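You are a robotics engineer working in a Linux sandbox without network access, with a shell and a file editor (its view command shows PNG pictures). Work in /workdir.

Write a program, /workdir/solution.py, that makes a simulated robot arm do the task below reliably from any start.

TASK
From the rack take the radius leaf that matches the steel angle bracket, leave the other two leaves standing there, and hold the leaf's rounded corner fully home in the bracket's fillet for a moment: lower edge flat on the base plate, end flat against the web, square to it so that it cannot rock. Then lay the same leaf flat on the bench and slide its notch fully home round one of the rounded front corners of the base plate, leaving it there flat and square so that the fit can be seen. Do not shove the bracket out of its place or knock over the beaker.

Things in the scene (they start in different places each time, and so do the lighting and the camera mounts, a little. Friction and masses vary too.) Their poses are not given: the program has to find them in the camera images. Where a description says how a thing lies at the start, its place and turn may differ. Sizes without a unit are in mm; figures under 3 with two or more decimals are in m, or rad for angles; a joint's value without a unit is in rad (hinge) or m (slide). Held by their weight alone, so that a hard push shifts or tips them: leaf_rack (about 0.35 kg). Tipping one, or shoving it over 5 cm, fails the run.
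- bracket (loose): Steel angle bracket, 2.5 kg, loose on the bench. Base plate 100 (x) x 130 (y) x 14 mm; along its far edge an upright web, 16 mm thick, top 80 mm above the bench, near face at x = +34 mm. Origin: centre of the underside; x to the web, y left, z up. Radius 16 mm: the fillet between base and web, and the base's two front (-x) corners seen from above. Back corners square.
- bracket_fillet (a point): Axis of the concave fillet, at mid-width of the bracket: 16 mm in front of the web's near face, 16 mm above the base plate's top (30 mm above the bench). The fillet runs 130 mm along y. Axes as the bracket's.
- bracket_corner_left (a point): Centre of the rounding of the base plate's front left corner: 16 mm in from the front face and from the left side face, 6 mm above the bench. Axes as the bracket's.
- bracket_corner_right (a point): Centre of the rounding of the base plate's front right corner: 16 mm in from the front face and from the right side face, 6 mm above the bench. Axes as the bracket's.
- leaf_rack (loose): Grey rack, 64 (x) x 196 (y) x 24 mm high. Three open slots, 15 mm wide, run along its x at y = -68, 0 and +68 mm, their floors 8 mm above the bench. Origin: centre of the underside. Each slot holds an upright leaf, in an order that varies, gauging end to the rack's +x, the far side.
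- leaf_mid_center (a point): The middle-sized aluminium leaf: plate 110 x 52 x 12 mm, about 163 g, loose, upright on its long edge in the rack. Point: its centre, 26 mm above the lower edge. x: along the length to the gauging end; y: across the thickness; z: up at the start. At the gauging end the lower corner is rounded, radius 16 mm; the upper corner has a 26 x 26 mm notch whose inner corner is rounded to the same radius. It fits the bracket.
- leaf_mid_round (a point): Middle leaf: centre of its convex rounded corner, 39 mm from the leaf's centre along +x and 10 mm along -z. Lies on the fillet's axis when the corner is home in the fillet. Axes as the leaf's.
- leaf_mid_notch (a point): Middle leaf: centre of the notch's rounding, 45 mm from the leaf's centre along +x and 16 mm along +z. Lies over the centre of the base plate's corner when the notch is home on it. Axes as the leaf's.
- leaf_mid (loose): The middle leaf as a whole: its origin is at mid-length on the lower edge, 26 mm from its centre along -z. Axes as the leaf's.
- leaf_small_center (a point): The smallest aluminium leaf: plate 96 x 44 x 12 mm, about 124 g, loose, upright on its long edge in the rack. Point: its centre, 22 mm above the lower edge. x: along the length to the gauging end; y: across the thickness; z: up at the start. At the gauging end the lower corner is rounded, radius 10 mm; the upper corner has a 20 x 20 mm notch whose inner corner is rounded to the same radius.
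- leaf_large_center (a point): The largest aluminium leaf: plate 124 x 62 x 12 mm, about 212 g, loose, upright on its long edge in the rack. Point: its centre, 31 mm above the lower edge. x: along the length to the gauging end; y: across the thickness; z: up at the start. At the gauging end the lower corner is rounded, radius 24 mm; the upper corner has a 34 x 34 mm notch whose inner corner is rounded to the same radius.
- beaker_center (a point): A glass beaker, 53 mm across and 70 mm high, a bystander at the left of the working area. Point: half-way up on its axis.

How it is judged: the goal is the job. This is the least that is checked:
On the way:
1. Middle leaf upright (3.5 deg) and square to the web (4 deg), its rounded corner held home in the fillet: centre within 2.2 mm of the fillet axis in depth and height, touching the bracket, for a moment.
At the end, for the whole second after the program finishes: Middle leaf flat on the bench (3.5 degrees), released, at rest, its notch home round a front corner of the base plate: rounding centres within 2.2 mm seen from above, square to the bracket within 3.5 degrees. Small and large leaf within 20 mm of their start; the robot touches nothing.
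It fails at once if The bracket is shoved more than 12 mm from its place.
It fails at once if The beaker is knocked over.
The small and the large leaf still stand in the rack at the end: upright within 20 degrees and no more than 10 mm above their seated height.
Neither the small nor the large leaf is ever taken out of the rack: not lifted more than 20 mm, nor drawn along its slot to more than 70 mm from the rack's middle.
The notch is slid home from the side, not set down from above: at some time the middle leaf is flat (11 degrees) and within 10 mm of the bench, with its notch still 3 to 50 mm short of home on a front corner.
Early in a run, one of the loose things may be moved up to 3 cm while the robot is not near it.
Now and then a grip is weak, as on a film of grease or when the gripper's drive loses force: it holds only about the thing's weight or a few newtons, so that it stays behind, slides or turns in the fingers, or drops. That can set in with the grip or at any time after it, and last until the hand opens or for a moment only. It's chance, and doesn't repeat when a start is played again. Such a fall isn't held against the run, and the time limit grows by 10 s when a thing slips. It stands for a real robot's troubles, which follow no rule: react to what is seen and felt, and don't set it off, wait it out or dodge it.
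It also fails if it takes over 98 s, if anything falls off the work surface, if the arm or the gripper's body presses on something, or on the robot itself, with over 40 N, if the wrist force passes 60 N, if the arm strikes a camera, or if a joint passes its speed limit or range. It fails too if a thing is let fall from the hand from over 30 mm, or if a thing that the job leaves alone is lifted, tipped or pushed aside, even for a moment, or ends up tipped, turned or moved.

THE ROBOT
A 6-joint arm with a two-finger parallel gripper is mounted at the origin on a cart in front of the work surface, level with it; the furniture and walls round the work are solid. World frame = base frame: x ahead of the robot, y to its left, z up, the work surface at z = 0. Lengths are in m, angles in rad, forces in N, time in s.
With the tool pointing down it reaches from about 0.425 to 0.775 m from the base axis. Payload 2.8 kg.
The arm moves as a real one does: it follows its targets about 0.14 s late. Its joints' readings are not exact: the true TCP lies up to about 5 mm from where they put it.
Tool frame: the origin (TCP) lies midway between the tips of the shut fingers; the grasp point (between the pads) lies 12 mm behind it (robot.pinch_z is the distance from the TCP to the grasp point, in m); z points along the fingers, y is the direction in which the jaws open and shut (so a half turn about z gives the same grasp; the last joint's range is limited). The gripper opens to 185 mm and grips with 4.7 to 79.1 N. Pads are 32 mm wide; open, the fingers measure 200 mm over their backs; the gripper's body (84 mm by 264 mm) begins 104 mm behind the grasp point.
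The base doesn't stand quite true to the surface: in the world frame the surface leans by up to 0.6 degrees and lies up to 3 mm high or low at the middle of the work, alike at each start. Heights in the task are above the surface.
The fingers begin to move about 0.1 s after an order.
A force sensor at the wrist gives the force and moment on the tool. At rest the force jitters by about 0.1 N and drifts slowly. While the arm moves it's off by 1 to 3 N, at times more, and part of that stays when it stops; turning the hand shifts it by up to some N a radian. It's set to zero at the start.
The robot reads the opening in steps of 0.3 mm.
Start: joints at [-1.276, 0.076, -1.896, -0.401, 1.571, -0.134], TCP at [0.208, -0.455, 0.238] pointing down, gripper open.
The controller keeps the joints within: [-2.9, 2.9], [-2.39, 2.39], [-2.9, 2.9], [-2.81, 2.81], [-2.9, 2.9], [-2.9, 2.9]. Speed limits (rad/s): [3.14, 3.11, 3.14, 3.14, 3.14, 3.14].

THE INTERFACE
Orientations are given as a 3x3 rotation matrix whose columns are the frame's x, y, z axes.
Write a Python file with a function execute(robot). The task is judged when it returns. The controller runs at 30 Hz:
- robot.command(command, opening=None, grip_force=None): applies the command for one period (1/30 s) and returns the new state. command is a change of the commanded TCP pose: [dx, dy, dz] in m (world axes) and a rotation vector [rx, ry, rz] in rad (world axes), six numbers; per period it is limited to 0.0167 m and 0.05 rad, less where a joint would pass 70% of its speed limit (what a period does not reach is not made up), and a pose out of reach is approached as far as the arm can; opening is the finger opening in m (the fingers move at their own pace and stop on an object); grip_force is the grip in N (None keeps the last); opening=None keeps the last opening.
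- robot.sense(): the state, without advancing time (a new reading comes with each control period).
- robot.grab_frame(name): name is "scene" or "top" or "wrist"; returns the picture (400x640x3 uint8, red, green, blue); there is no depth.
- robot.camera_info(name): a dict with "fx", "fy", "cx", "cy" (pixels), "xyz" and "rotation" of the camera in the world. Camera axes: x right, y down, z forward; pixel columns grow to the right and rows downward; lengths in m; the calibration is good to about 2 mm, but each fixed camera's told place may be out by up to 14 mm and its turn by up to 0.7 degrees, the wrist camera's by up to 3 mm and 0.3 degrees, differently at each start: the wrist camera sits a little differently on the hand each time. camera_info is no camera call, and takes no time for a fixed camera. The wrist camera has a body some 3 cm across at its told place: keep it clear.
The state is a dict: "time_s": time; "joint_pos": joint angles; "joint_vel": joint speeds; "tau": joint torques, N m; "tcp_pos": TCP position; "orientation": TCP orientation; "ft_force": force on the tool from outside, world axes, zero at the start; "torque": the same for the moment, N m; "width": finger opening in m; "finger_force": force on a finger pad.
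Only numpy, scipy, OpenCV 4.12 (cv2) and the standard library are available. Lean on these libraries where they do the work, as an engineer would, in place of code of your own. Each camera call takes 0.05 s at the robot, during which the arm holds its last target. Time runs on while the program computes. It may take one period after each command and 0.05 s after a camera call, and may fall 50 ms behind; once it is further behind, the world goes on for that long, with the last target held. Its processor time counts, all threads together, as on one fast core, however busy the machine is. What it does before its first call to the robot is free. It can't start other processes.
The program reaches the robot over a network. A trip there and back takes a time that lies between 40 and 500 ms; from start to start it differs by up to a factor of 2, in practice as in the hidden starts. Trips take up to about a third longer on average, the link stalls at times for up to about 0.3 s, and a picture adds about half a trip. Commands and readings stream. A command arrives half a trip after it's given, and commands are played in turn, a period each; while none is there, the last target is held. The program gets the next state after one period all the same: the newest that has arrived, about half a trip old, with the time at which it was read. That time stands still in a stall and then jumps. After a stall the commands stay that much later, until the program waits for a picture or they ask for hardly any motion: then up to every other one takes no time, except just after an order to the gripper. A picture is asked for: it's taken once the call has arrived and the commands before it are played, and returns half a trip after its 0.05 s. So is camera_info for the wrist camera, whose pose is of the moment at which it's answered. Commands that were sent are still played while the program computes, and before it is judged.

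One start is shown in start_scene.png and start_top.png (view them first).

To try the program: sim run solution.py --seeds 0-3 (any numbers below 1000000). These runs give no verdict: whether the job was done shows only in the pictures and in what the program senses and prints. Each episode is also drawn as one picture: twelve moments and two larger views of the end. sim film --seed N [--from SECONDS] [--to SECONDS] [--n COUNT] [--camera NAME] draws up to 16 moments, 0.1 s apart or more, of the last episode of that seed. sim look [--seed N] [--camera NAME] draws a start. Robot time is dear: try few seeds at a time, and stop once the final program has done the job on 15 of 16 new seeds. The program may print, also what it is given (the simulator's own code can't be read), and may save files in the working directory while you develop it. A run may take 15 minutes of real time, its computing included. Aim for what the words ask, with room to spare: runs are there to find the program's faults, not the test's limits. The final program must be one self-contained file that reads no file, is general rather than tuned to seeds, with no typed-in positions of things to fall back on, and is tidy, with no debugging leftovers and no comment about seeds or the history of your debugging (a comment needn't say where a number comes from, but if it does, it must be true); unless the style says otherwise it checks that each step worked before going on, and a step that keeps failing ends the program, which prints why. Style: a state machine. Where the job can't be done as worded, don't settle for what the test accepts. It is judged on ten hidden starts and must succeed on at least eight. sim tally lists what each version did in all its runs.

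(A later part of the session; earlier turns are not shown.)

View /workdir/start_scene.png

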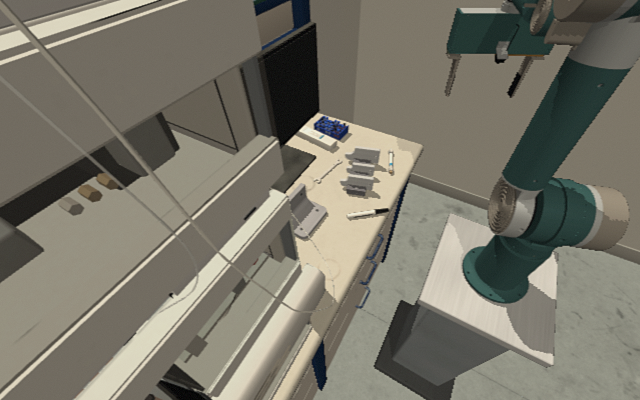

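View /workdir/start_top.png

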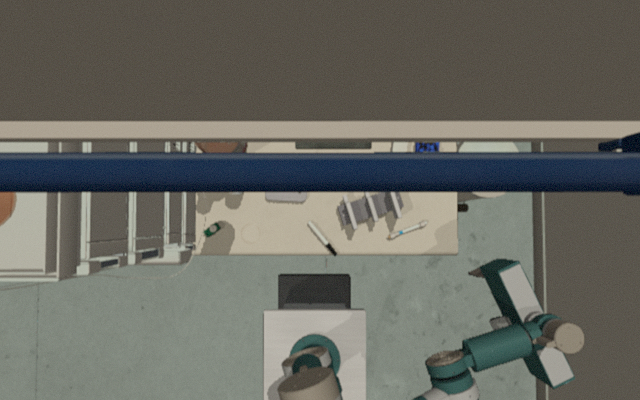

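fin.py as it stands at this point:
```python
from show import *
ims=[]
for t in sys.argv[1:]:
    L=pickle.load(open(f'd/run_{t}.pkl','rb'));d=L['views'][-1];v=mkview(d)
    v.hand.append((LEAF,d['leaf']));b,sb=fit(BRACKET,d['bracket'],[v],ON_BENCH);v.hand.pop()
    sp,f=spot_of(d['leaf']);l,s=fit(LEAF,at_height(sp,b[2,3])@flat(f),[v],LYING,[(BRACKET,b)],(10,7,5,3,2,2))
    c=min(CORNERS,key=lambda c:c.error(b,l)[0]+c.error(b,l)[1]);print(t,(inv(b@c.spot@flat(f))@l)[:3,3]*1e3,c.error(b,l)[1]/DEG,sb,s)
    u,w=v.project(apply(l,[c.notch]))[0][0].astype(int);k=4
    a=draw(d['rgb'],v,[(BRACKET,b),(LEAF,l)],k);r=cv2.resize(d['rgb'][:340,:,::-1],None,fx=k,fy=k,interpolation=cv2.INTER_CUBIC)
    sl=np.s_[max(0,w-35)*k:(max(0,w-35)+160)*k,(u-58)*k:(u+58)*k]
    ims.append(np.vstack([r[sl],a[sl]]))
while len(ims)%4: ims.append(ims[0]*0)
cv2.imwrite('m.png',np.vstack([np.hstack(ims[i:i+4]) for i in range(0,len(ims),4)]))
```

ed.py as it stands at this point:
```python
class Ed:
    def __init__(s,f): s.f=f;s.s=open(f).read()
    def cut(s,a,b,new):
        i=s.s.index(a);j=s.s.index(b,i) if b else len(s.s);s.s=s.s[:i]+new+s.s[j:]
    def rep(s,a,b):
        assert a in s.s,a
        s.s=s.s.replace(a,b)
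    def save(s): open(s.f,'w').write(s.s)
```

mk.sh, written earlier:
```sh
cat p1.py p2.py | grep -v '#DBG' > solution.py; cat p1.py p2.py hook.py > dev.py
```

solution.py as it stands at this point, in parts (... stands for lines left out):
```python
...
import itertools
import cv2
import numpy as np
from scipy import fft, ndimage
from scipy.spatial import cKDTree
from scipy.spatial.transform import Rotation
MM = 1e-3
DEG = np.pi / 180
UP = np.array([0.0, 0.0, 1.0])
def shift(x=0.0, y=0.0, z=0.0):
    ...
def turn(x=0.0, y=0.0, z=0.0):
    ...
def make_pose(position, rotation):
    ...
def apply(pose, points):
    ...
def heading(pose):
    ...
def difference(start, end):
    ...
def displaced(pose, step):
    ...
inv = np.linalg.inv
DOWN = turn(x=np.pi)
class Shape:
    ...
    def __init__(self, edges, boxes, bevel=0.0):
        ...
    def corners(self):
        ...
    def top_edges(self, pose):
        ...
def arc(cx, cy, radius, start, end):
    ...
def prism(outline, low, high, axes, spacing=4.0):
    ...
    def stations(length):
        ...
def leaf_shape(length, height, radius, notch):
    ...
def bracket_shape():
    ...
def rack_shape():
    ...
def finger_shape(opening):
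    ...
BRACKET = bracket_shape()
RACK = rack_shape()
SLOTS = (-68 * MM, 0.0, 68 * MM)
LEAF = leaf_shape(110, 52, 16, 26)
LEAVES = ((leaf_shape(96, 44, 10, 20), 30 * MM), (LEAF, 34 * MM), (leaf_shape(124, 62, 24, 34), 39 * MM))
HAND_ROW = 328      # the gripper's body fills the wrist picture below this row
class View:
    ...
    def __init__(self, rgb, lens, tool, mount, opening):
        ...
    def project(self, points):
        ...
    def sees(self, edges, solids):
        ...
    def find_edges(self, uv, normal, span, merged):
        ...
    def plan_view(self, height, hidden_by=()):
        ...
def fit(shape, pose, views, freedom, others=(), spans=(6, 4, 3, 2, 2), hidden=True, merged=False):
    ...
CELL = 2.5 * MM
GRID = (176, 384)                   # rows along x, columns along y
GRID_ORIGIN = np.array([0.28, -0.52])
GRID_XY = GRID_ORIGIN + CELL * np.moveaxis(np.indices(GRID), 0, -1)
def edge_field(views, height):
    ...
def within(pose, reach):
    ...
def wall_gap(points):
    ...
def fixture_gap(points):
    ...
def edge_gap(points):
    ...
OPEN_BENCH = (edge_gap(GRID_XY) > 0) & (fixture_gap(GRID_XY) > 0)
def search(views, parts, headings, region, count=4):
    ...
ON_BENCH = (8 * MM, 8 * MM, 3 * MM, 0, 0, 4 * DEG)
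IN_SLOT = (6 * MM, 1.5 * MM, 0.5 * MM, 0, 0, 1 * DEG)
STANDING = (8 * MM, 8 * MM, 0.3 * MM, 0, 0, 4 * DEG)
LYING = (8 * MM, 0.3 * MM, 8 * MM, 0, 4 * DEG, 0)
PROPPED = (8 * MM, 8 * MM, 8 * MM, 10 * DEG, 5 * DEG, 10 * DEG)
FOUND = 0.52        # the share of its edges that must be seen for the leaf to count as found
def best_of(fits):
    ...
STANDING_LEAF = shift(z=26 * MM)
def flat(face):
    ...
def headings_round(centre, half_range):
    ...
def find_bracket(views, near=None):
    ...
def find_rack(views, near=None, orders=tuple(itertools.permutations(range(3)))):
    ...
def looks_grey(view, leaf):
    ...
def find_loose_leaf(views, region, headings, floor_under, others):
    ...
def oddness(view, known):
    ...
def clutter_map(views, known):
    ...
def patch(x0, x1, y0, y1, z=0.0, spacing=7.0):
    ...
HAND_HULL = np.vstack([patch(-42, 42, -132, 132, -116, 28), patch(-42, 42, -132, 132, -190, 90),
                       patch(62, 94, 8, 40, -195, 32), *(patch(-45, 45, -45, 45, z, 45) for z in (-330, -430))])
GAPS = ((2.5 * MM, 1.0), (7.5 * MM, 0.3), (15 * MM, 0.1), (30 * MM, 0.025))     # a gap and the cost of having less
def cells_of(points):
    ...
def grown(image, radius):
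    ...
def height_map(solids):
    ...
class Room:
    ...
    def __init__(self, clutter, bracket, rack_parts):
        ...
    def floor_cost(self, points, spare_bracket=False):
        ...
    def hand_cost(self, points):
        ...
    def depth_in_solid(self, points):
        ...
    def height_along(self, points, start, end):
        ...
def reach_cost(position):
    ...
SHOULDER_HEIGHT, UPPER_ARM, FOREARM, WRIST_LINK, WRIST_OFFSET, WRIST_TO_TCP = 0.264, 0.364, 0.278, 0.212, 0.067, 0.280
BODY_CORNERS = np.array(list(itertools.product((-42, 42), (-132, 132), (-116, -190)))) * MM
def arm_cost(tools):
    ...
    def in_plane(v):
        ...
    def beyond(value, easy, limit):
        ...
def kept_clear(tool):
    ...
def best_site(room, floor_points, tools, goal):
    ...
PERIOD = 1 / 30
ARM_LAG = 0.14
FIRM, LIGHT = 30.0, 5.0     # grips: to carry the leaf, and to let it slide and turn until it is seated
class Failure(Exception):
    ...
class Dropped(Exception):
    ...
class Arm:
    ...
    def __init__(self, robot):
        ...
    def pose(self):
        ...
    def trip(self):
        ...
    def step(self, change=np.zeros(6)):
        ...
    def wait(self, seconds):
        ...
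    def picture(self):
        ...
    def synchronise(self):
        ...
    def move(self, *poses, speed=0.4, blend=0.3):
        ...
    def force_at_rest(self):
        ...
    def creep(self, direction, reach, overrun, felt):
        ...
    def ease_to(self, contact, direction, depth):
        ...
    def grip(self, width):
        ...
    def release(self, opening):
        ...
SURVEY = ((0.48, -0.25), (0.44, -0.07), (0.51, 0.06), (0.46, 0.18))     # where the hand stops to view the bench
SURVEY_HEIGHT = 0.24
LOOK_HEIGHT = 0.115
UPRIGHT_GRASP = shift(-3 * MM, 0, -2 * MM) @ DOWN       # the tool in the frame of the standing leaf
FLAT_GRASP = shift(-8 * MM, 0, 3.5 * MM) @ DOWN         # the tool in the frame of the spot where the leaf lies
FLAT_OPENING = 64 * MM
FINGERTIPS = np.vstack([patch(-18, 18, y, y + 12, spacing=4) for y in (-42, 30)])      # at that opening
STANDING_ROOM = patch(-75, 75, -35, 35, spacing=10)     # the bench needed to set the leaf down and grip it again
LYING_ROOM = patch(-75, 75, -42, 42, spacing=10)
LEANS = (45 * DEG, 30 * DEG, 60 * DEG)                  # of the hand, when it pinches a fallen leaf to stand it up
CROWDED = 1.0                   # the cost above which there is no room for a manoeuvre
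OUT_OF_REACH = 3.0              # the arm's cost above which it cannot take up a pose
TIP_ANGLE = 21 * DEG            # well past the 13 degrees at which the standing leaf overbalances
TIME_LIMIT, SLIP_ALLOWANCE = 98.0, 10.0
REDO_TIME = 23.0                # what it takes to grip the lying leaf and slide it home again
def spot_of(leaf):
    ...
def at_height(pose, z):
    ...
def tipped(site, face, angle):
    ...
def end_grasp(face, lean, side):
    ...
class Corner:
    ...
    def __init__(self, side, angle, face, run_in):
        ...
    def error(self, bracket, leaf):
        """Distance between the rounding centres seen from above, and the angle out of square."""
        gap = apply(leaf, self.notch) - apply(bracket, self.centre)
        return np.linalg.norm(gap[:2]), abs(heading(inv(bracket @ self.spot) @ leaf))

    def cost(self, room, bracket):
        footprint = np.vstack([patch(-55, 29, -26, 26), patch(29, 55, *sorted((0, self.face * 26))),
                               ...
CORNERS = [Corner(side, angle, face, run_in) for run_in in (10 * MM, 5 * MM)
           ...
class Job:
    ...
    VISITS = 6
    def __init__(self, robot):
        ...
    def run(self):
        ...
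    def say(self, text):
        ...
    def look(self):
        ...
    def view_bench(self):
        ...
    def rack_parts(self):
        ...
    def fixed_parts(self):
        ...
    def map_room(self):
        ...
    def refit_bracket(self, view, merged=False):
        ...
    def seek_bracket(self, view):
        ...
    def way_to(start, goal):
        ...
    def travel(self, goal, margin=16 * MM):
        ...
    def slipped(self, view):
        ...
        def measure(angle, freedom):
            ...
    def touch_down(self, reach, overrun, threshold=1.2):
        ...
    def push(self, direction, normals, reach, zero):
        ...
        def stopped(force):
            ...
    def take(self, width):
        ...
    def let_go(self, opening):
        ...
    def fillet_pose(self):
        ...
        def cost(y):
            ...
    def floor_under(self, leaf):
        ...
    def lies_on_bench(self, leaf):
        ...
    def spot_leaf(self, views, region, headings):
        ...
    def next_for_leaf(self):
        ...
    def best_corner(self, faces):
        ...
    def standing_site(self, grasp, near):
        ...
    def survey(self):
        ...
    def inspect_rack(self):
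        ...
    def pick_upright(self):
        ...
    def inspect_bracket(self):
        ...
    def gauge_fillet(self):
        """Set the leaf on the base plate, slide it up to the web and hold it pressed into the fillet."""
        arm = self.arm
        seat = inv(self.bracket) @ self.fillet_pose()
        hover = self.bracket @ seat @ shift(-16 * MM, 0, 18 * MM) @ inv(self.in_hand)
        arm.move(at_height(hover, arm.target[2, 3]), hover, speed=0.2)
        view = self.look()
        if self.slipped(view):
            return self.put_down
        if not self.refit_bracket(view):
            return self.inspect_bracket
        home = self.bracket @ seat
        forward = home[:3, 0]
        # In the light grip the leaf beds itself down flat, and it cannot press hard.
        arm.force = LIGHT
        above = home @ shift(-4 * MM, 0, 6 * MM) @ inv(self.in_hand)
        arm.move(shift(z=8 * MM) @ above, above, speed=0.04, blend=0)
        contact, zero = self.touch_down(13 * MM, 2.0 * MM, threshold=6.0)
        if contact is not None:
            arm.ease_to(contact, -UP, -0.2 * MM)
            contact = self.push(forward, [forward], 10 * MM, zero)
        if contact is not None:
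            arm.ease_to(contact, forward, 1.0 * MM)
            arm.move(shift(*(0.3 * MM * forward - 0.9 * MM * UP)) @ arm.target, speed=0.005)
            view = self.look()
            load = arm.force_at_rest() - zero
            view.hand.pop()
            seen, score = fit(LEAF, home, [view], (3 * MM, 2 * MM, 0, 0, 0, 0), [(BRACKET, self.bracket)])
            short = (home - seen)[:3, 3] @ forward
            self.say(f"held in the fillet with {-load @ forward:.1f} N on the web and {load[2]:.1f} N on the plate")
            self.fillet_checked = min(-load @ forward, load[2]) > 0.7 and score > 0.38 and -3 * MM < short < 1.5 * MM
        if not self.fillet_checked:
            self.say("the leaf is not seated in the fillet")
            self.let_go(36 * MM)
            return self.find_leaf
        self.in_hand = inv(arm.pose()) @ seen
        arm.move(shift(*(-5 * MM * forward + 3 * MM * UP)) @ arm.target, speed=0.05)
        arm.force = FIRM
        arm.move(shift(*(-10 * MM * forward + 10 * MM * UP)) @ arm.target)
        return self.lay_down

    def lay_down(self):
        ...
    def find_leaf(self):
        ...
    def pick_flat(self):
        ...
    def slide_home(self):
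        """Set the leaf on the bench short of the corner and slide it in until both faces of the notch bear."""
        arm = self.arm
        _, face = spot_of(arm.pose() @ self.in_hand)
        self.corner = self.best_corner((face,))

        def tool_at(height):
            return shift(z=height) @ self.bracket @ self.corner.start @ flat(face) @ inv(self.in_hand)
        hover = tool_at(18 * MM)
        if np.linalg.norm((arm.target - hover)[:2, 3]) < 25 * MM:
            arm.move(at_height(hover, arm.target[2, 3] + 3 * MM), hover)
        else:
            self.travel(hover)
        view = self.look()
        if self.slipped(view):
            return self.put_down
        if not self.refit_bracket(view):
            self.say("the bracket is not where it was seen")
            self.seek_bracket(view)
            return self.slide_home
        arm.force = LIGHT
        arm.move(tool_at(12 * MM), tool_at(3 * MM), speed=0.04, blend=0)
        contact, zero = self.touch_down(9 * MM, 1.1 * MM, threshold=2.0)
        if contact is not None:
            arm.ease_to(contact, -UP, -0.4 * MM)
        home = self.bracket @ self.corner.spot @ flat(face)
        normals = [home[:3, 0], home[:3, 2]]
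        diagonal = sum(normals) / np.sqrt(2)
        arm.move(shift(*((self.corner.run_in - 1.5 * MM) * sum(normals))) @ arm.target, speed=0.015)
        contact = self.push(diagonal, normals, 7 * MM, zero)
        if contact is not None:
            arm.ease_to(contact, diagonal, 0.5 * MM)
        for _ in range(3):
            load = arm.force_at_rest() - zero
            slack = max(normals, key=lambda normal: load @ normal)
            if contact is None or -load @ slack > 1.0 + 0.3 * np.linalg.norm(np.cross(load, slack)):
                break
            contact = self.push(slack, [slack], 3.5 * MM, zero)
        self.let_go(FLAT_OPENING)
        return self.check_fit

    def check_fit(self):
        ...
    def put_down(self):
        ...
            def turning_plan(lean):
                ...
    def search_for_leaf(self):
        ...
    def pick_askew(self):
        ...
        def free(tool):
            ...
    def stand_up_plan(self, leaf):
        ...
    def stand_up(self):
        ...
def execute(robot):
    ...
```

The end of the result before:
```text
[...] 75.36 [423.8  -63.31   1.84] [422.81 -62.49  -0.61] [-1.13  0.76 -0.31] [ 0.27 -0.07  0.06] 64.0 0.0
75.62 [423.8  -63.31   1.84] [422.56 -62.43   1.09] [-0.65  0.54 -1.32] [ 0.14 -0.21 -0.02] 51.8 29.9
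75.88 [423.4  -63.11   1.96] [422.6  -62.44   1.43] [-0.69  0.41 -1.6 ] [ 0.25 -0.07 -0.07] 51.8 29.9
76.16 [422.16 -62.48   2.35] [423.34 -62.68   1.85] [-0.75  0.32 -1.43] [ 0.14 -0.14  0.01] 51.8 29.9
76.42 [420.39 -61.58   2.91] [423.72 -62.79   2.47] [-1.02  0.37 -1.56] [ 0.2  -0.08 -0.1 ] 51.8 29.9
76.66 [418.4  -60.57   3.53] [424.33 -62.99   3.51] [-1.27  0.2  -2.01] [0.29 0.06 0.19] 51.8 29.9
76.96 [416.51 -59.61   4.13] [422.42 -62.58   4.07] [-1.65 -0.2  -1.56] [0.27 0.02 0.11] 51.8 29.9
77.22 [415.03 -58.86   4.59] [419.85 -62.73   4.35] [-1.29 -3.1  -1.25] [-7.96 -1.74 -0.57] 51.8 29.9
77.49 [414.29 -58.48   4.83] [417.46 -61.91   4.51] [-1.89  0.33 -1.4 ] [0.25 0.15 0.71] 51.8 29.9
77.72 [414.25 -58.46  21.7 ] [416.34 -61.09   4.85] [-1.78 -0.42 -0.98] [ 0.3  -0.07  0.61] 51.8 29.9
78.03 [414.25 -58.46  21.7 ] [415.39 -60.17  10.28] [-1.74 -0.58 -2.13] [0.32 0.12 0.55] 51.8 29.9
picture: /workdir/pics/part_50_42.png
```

```bash
cd /workdir && python3 fin.py 378363; python3 - <<'E'
import cv2,numpy as np
a=cv2.imread('m.png'); f=cv2.imread('f42.png')[675:1125,:600]; z=cv2.resize(f[120:330,190:400],(a.shape[0],a.shape[0]),interpolation=cv2.INTER_CUBIC)
cv2.imwrite('m.png',np.hstack([a,z]))
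E
```

View /workdir/m.png

```text
378363 [-0.11 -0.02  1.38] 0.1286585751525199 0.8217633874253176 0.6487159353258891
```

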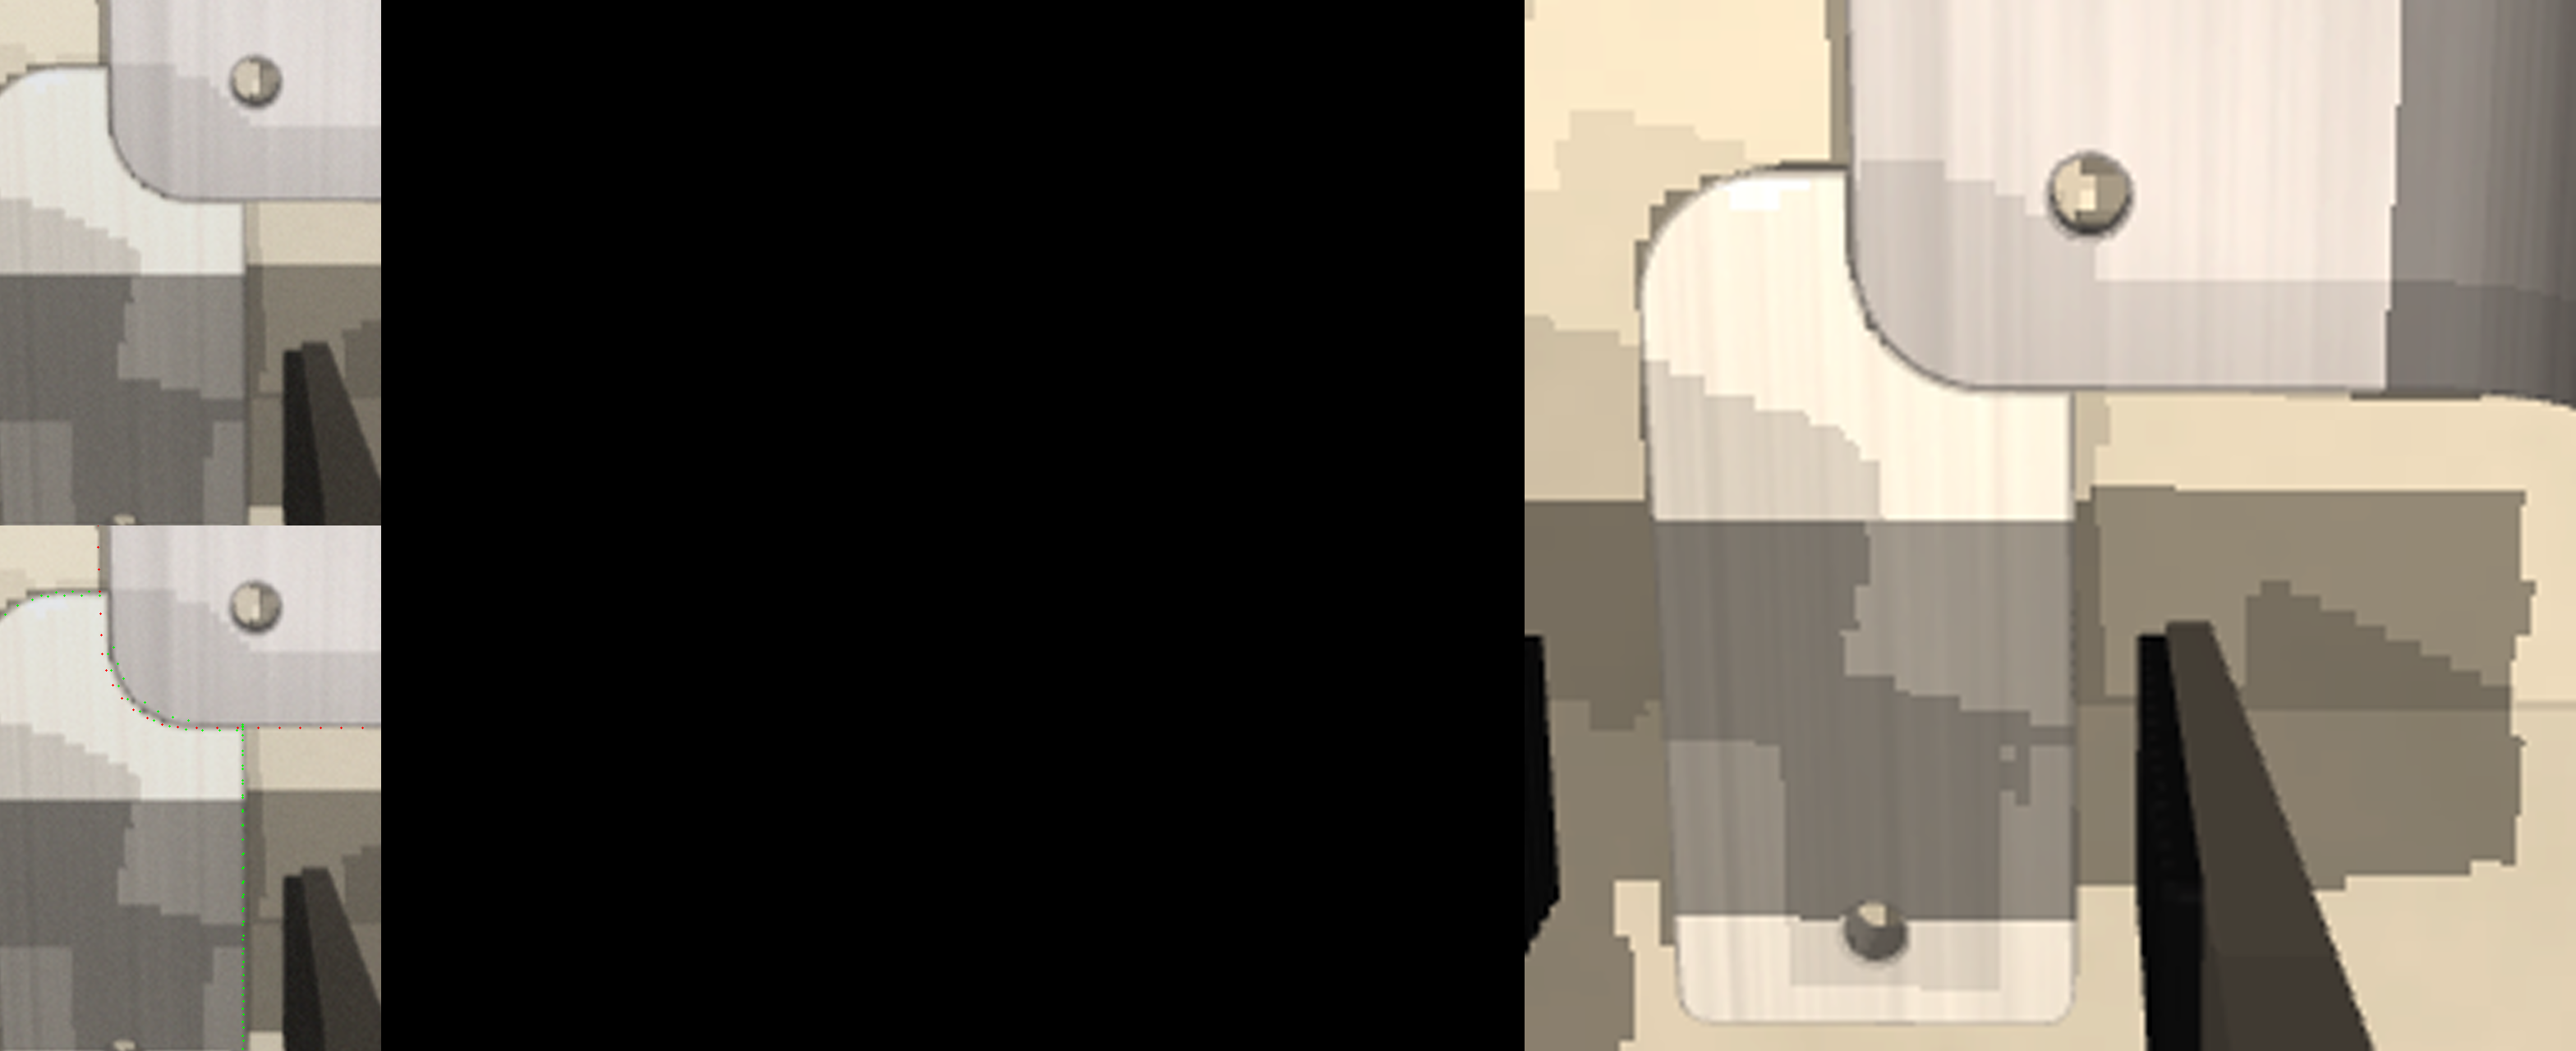

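```bash
cd /workdir && python3 - <<'E'
from ed import Ed
e=Ed('p2.py')
e.rep('''        hover = tool_at(18 * MM)
        if np.linalg.norm((arm.target - hover)[:2, 3]) < 25 * MM:
            arm.move(at_height(hover, arm.target[2, 3] + 3 * MM), hover)
        else:
            self.travel(hover)
''','''        self.travel(tool_at(18 * MM))
''')
e.rep('''        """Distance between the rounding centres seen from above, and the angle out of square."""
        gap = apply(leaf, self.notch) - apply(bracket, self.centre)
        return np.linalg.norm(gap[:2]), abs(''','''        """Distance between the rounding centres seen from above, and the angle out of square.

        The leaf cannot sink into the plate, so a slight overlap is put down to shadows in the picture.
        """
        gap = (apply(inv(leaf) @ bracket, self.centre) - self.notch)[[0, 2]]
        return np.linalg.norm(gap - np.clip(gap, -1.5 * MM, 0)), abs(''')
e.rep('''            arm.move(shift(*(0.3 * MM * forward - 0.9 * MM * UP)) @ arm.target, speed=0.005)
            view = self.look()
            load = arm.force_at_rest() - zero
''','''            for press in (0.3 * MM * forward - 0.9 * MM * UP, -0.7 * MM * UP, -0.7 * MM * UP):
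                arm.move(shift(*press) @ arm.target, speed=0.005)
                load = arm.force_at_rest() - zero
                if load[2] > 1.0 - 0.6 * load @ forward:        # more than friction on the web would give
                    break
            view = self.look()
''')
e.rep('-3 * MM < short','-4 * MM < short')
e.save()
E
sh mk.sh; sed -i 's/^/ /;s/^ //' solution.py; sim run dev.py --seeds 42,32 | grep -v drawn
```

```text
seed 42: ran (69.56 s, 1.48 s of it while the program computed)
  peaks (forces smoothed over 0.04 s; joint_speed as a share of its limit): {'wrist_N': 20.44, 'joint_speed': 0.42}
  printed:
    tag 378363
      0.0 s  survey
        [464.06  59.77  -4.4 ] 3.5 0.72 [ 447.62 -228.31   -4.93] 0.75 trip 0.34
      7.3 s  inspect_rack
        [ 446.45 -229.63   -1.97] 0.69 [ 447.37 -297.33   32.34]
     10.8 s  pick_upright
     13.2 s  inspect_bracket
       in hand [-2.35 -0.2  -0.79] 0.83 turned 2.1 0.82 29.9
        [463.42  59.25   0.75] 3.5 0.78
     15.6 s  gauge_fillet
       in hand [ 0.3  -0.12  0.64] 0.8 turned 0.5 0.81 29.9
       bracket [462.28  59.24   1.38] 3.6 0.73
       touch down [ 7.62 39.1 ] [-1.61  0.19  9.38]
       push 5.891662283405863 [2.14 0.75]
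     28.1 s  held in the fillet with 4.5 N on the web and 9.6 N on the plate
       short -1.336415710749509 0.75
     28.6 s  lay_down
        corners [1.33, 0.46, 2.99, -0.05, 1.46, 0.64, 3.03, 0.0]
       site [430. -45.   0.] 0.0 0.23
       touch down [ 7.79 23.35] [-0.95 -0.17  3.53]
     35.6 s  find_leaf
       fits [([435.0, -61.0, 7.0], [0.0, 1.0, 0.0], -1, 0.65), ([435.0, -61.0, 7.0], [-0.0, -1.0, 0.0], 0, 0.55), ([416.0, -62.0, 7.0], [-0.0, -1.0, 0.0], 0, 0.47)]
     37.2 s  pick_flat
       touch down [ 6.34 -1.62] [-1.2   0.62  2.68]
     44.2 s  the fingers have no firm hold of the leaf
     44.9 s  find_leaf
       fits [([435.0, -60.0, 4.0], [-0.0, 1.0, 0.0], 0, 0.76), ([435.0, -60.0, 4.0], [0.0, -1.0, 0.0], 0, 0.67), ([392.0, -60.0, 4.0], [0.0, -1.0, 0.0], 0, 0.45)]
     46.3 s  pick_flat
       touch down [ 3.95 -1.61] [-1.6   0.16  2.85]
     52.1 s  slide_home
        corners [1.33, 0.46, 2.99, -0.05, 1.46, 0.64, 3.03, 0.0]
       in hand [-1.71  0.39 -0.56] 0.5 turned 3.0 0.54 30.0
       bracket [462.06  60.5    2.68] 4.4 0.82
       touch down [7.45 0.95] [-0.69  0.14  3.5 ]
       push 5.018880188110561 [ 2.05  0.69 -0.08]
       load [ 4.32  0.9  -0.12]
       push 0.24307115480749608 [3.94 1.19]
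       load [4.12 5.14 1.63]
     67.2 s  check_fit
       bracket [462.67  61.14   1.98] 4.9 0.76
       score 0.67
     68.1 s  the notch is 0.3 mm from home and 0.3 degrees out of square
seed 32: ran (56.51 s, 1.24 s of it while the program computed)
  peaks (forces smoothed over 0.04 s; joint_speed as a share of its limit): {'wrist_N': 47.68, 'joint_speed': 0.42}
  printed:
    tag 398998
      0.0 s  survey
        [470.58 -33.32  -4.32] -21.3 0.73 [ 452.22 -294.18   -6.05] 0.73 trip 0.35
      7.4 s  inspect_rack
        [ 452.56 -294.84   -1.26] 0.78 [ 447.92 -227.59   32.86]
     10.6 s  pick_upright
     13.0 s  inspect_bracket
       in hand [-0.36 -0.12  1.01] 0.76 turned 0.2 0.76 29.9
        [469.64 -32.81  -0.97] -21.7 0.7
     15.3 s  gauge_fillet
       in hand [ 0.01 -0.14  1.03] 0.78 turned 9.0 0.79 29.9
       bracket [468.96 -32.52  -0.62] -21.3 0.65
       touch down [ 5.29 39.  ] [-1.75  0.3   7.67]
       push 5.571583520334065 [2.38 0.33]
     26.3 s  held in the fillet with 7.4 N on the web and 7.5 N on the plate
       short -2.4415265566714766 0.71
     26.8 s  lay_down
        corners [1.06, -0.15, 3.55, 1.55, 1.19, -0.07, 3.81, 1.54]
       site [430. 130.   0.] -89.99999999999999 0.03
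       touch down [ 6.24 24.95] [-0.2  -0.45  2.76]
     34.7 s  find_leaf
       fits [([448.0, 131.0, 5.0], [-0.0, -1.0, 0.0], -91, 0.78), ([448.0, 131.0, 5.0], [0.0, 1.0, 0.0], -90, 0.58), ([448.0, 153.0, 5.0], [0.0, 1.0, 0.0], -90, 0.48)]
     36.2 s  pick_flat
       touch down [2.93 0.1 ] [-2.36 -0.55  3.38]
     41.2 s  slide_home
        corners [1.06, -0.15, 3.55, 1.55, 1.19, -0.07, 3.81, 1.54]
       in hand [-0.07 -0.19 -1.02] 0.75 turned 0.1 0.81 30.0
       bracket [468.23 -32.15   2.25] -22.1 0.72
       touch down [ 8.18 -0.16] [-0.42 -0.22  3.07]
       push None [0.49 0.67 9.82]
       load [0.51 0.62 9.86]
     54.3 s  check_fit
       bracket [471.18 -32.85   1.4 ] -22.4 0.66
       score 0.74
     55.1 s  the notch is 1.3 mm from home and 0.1 degrees out of square
2 run
```

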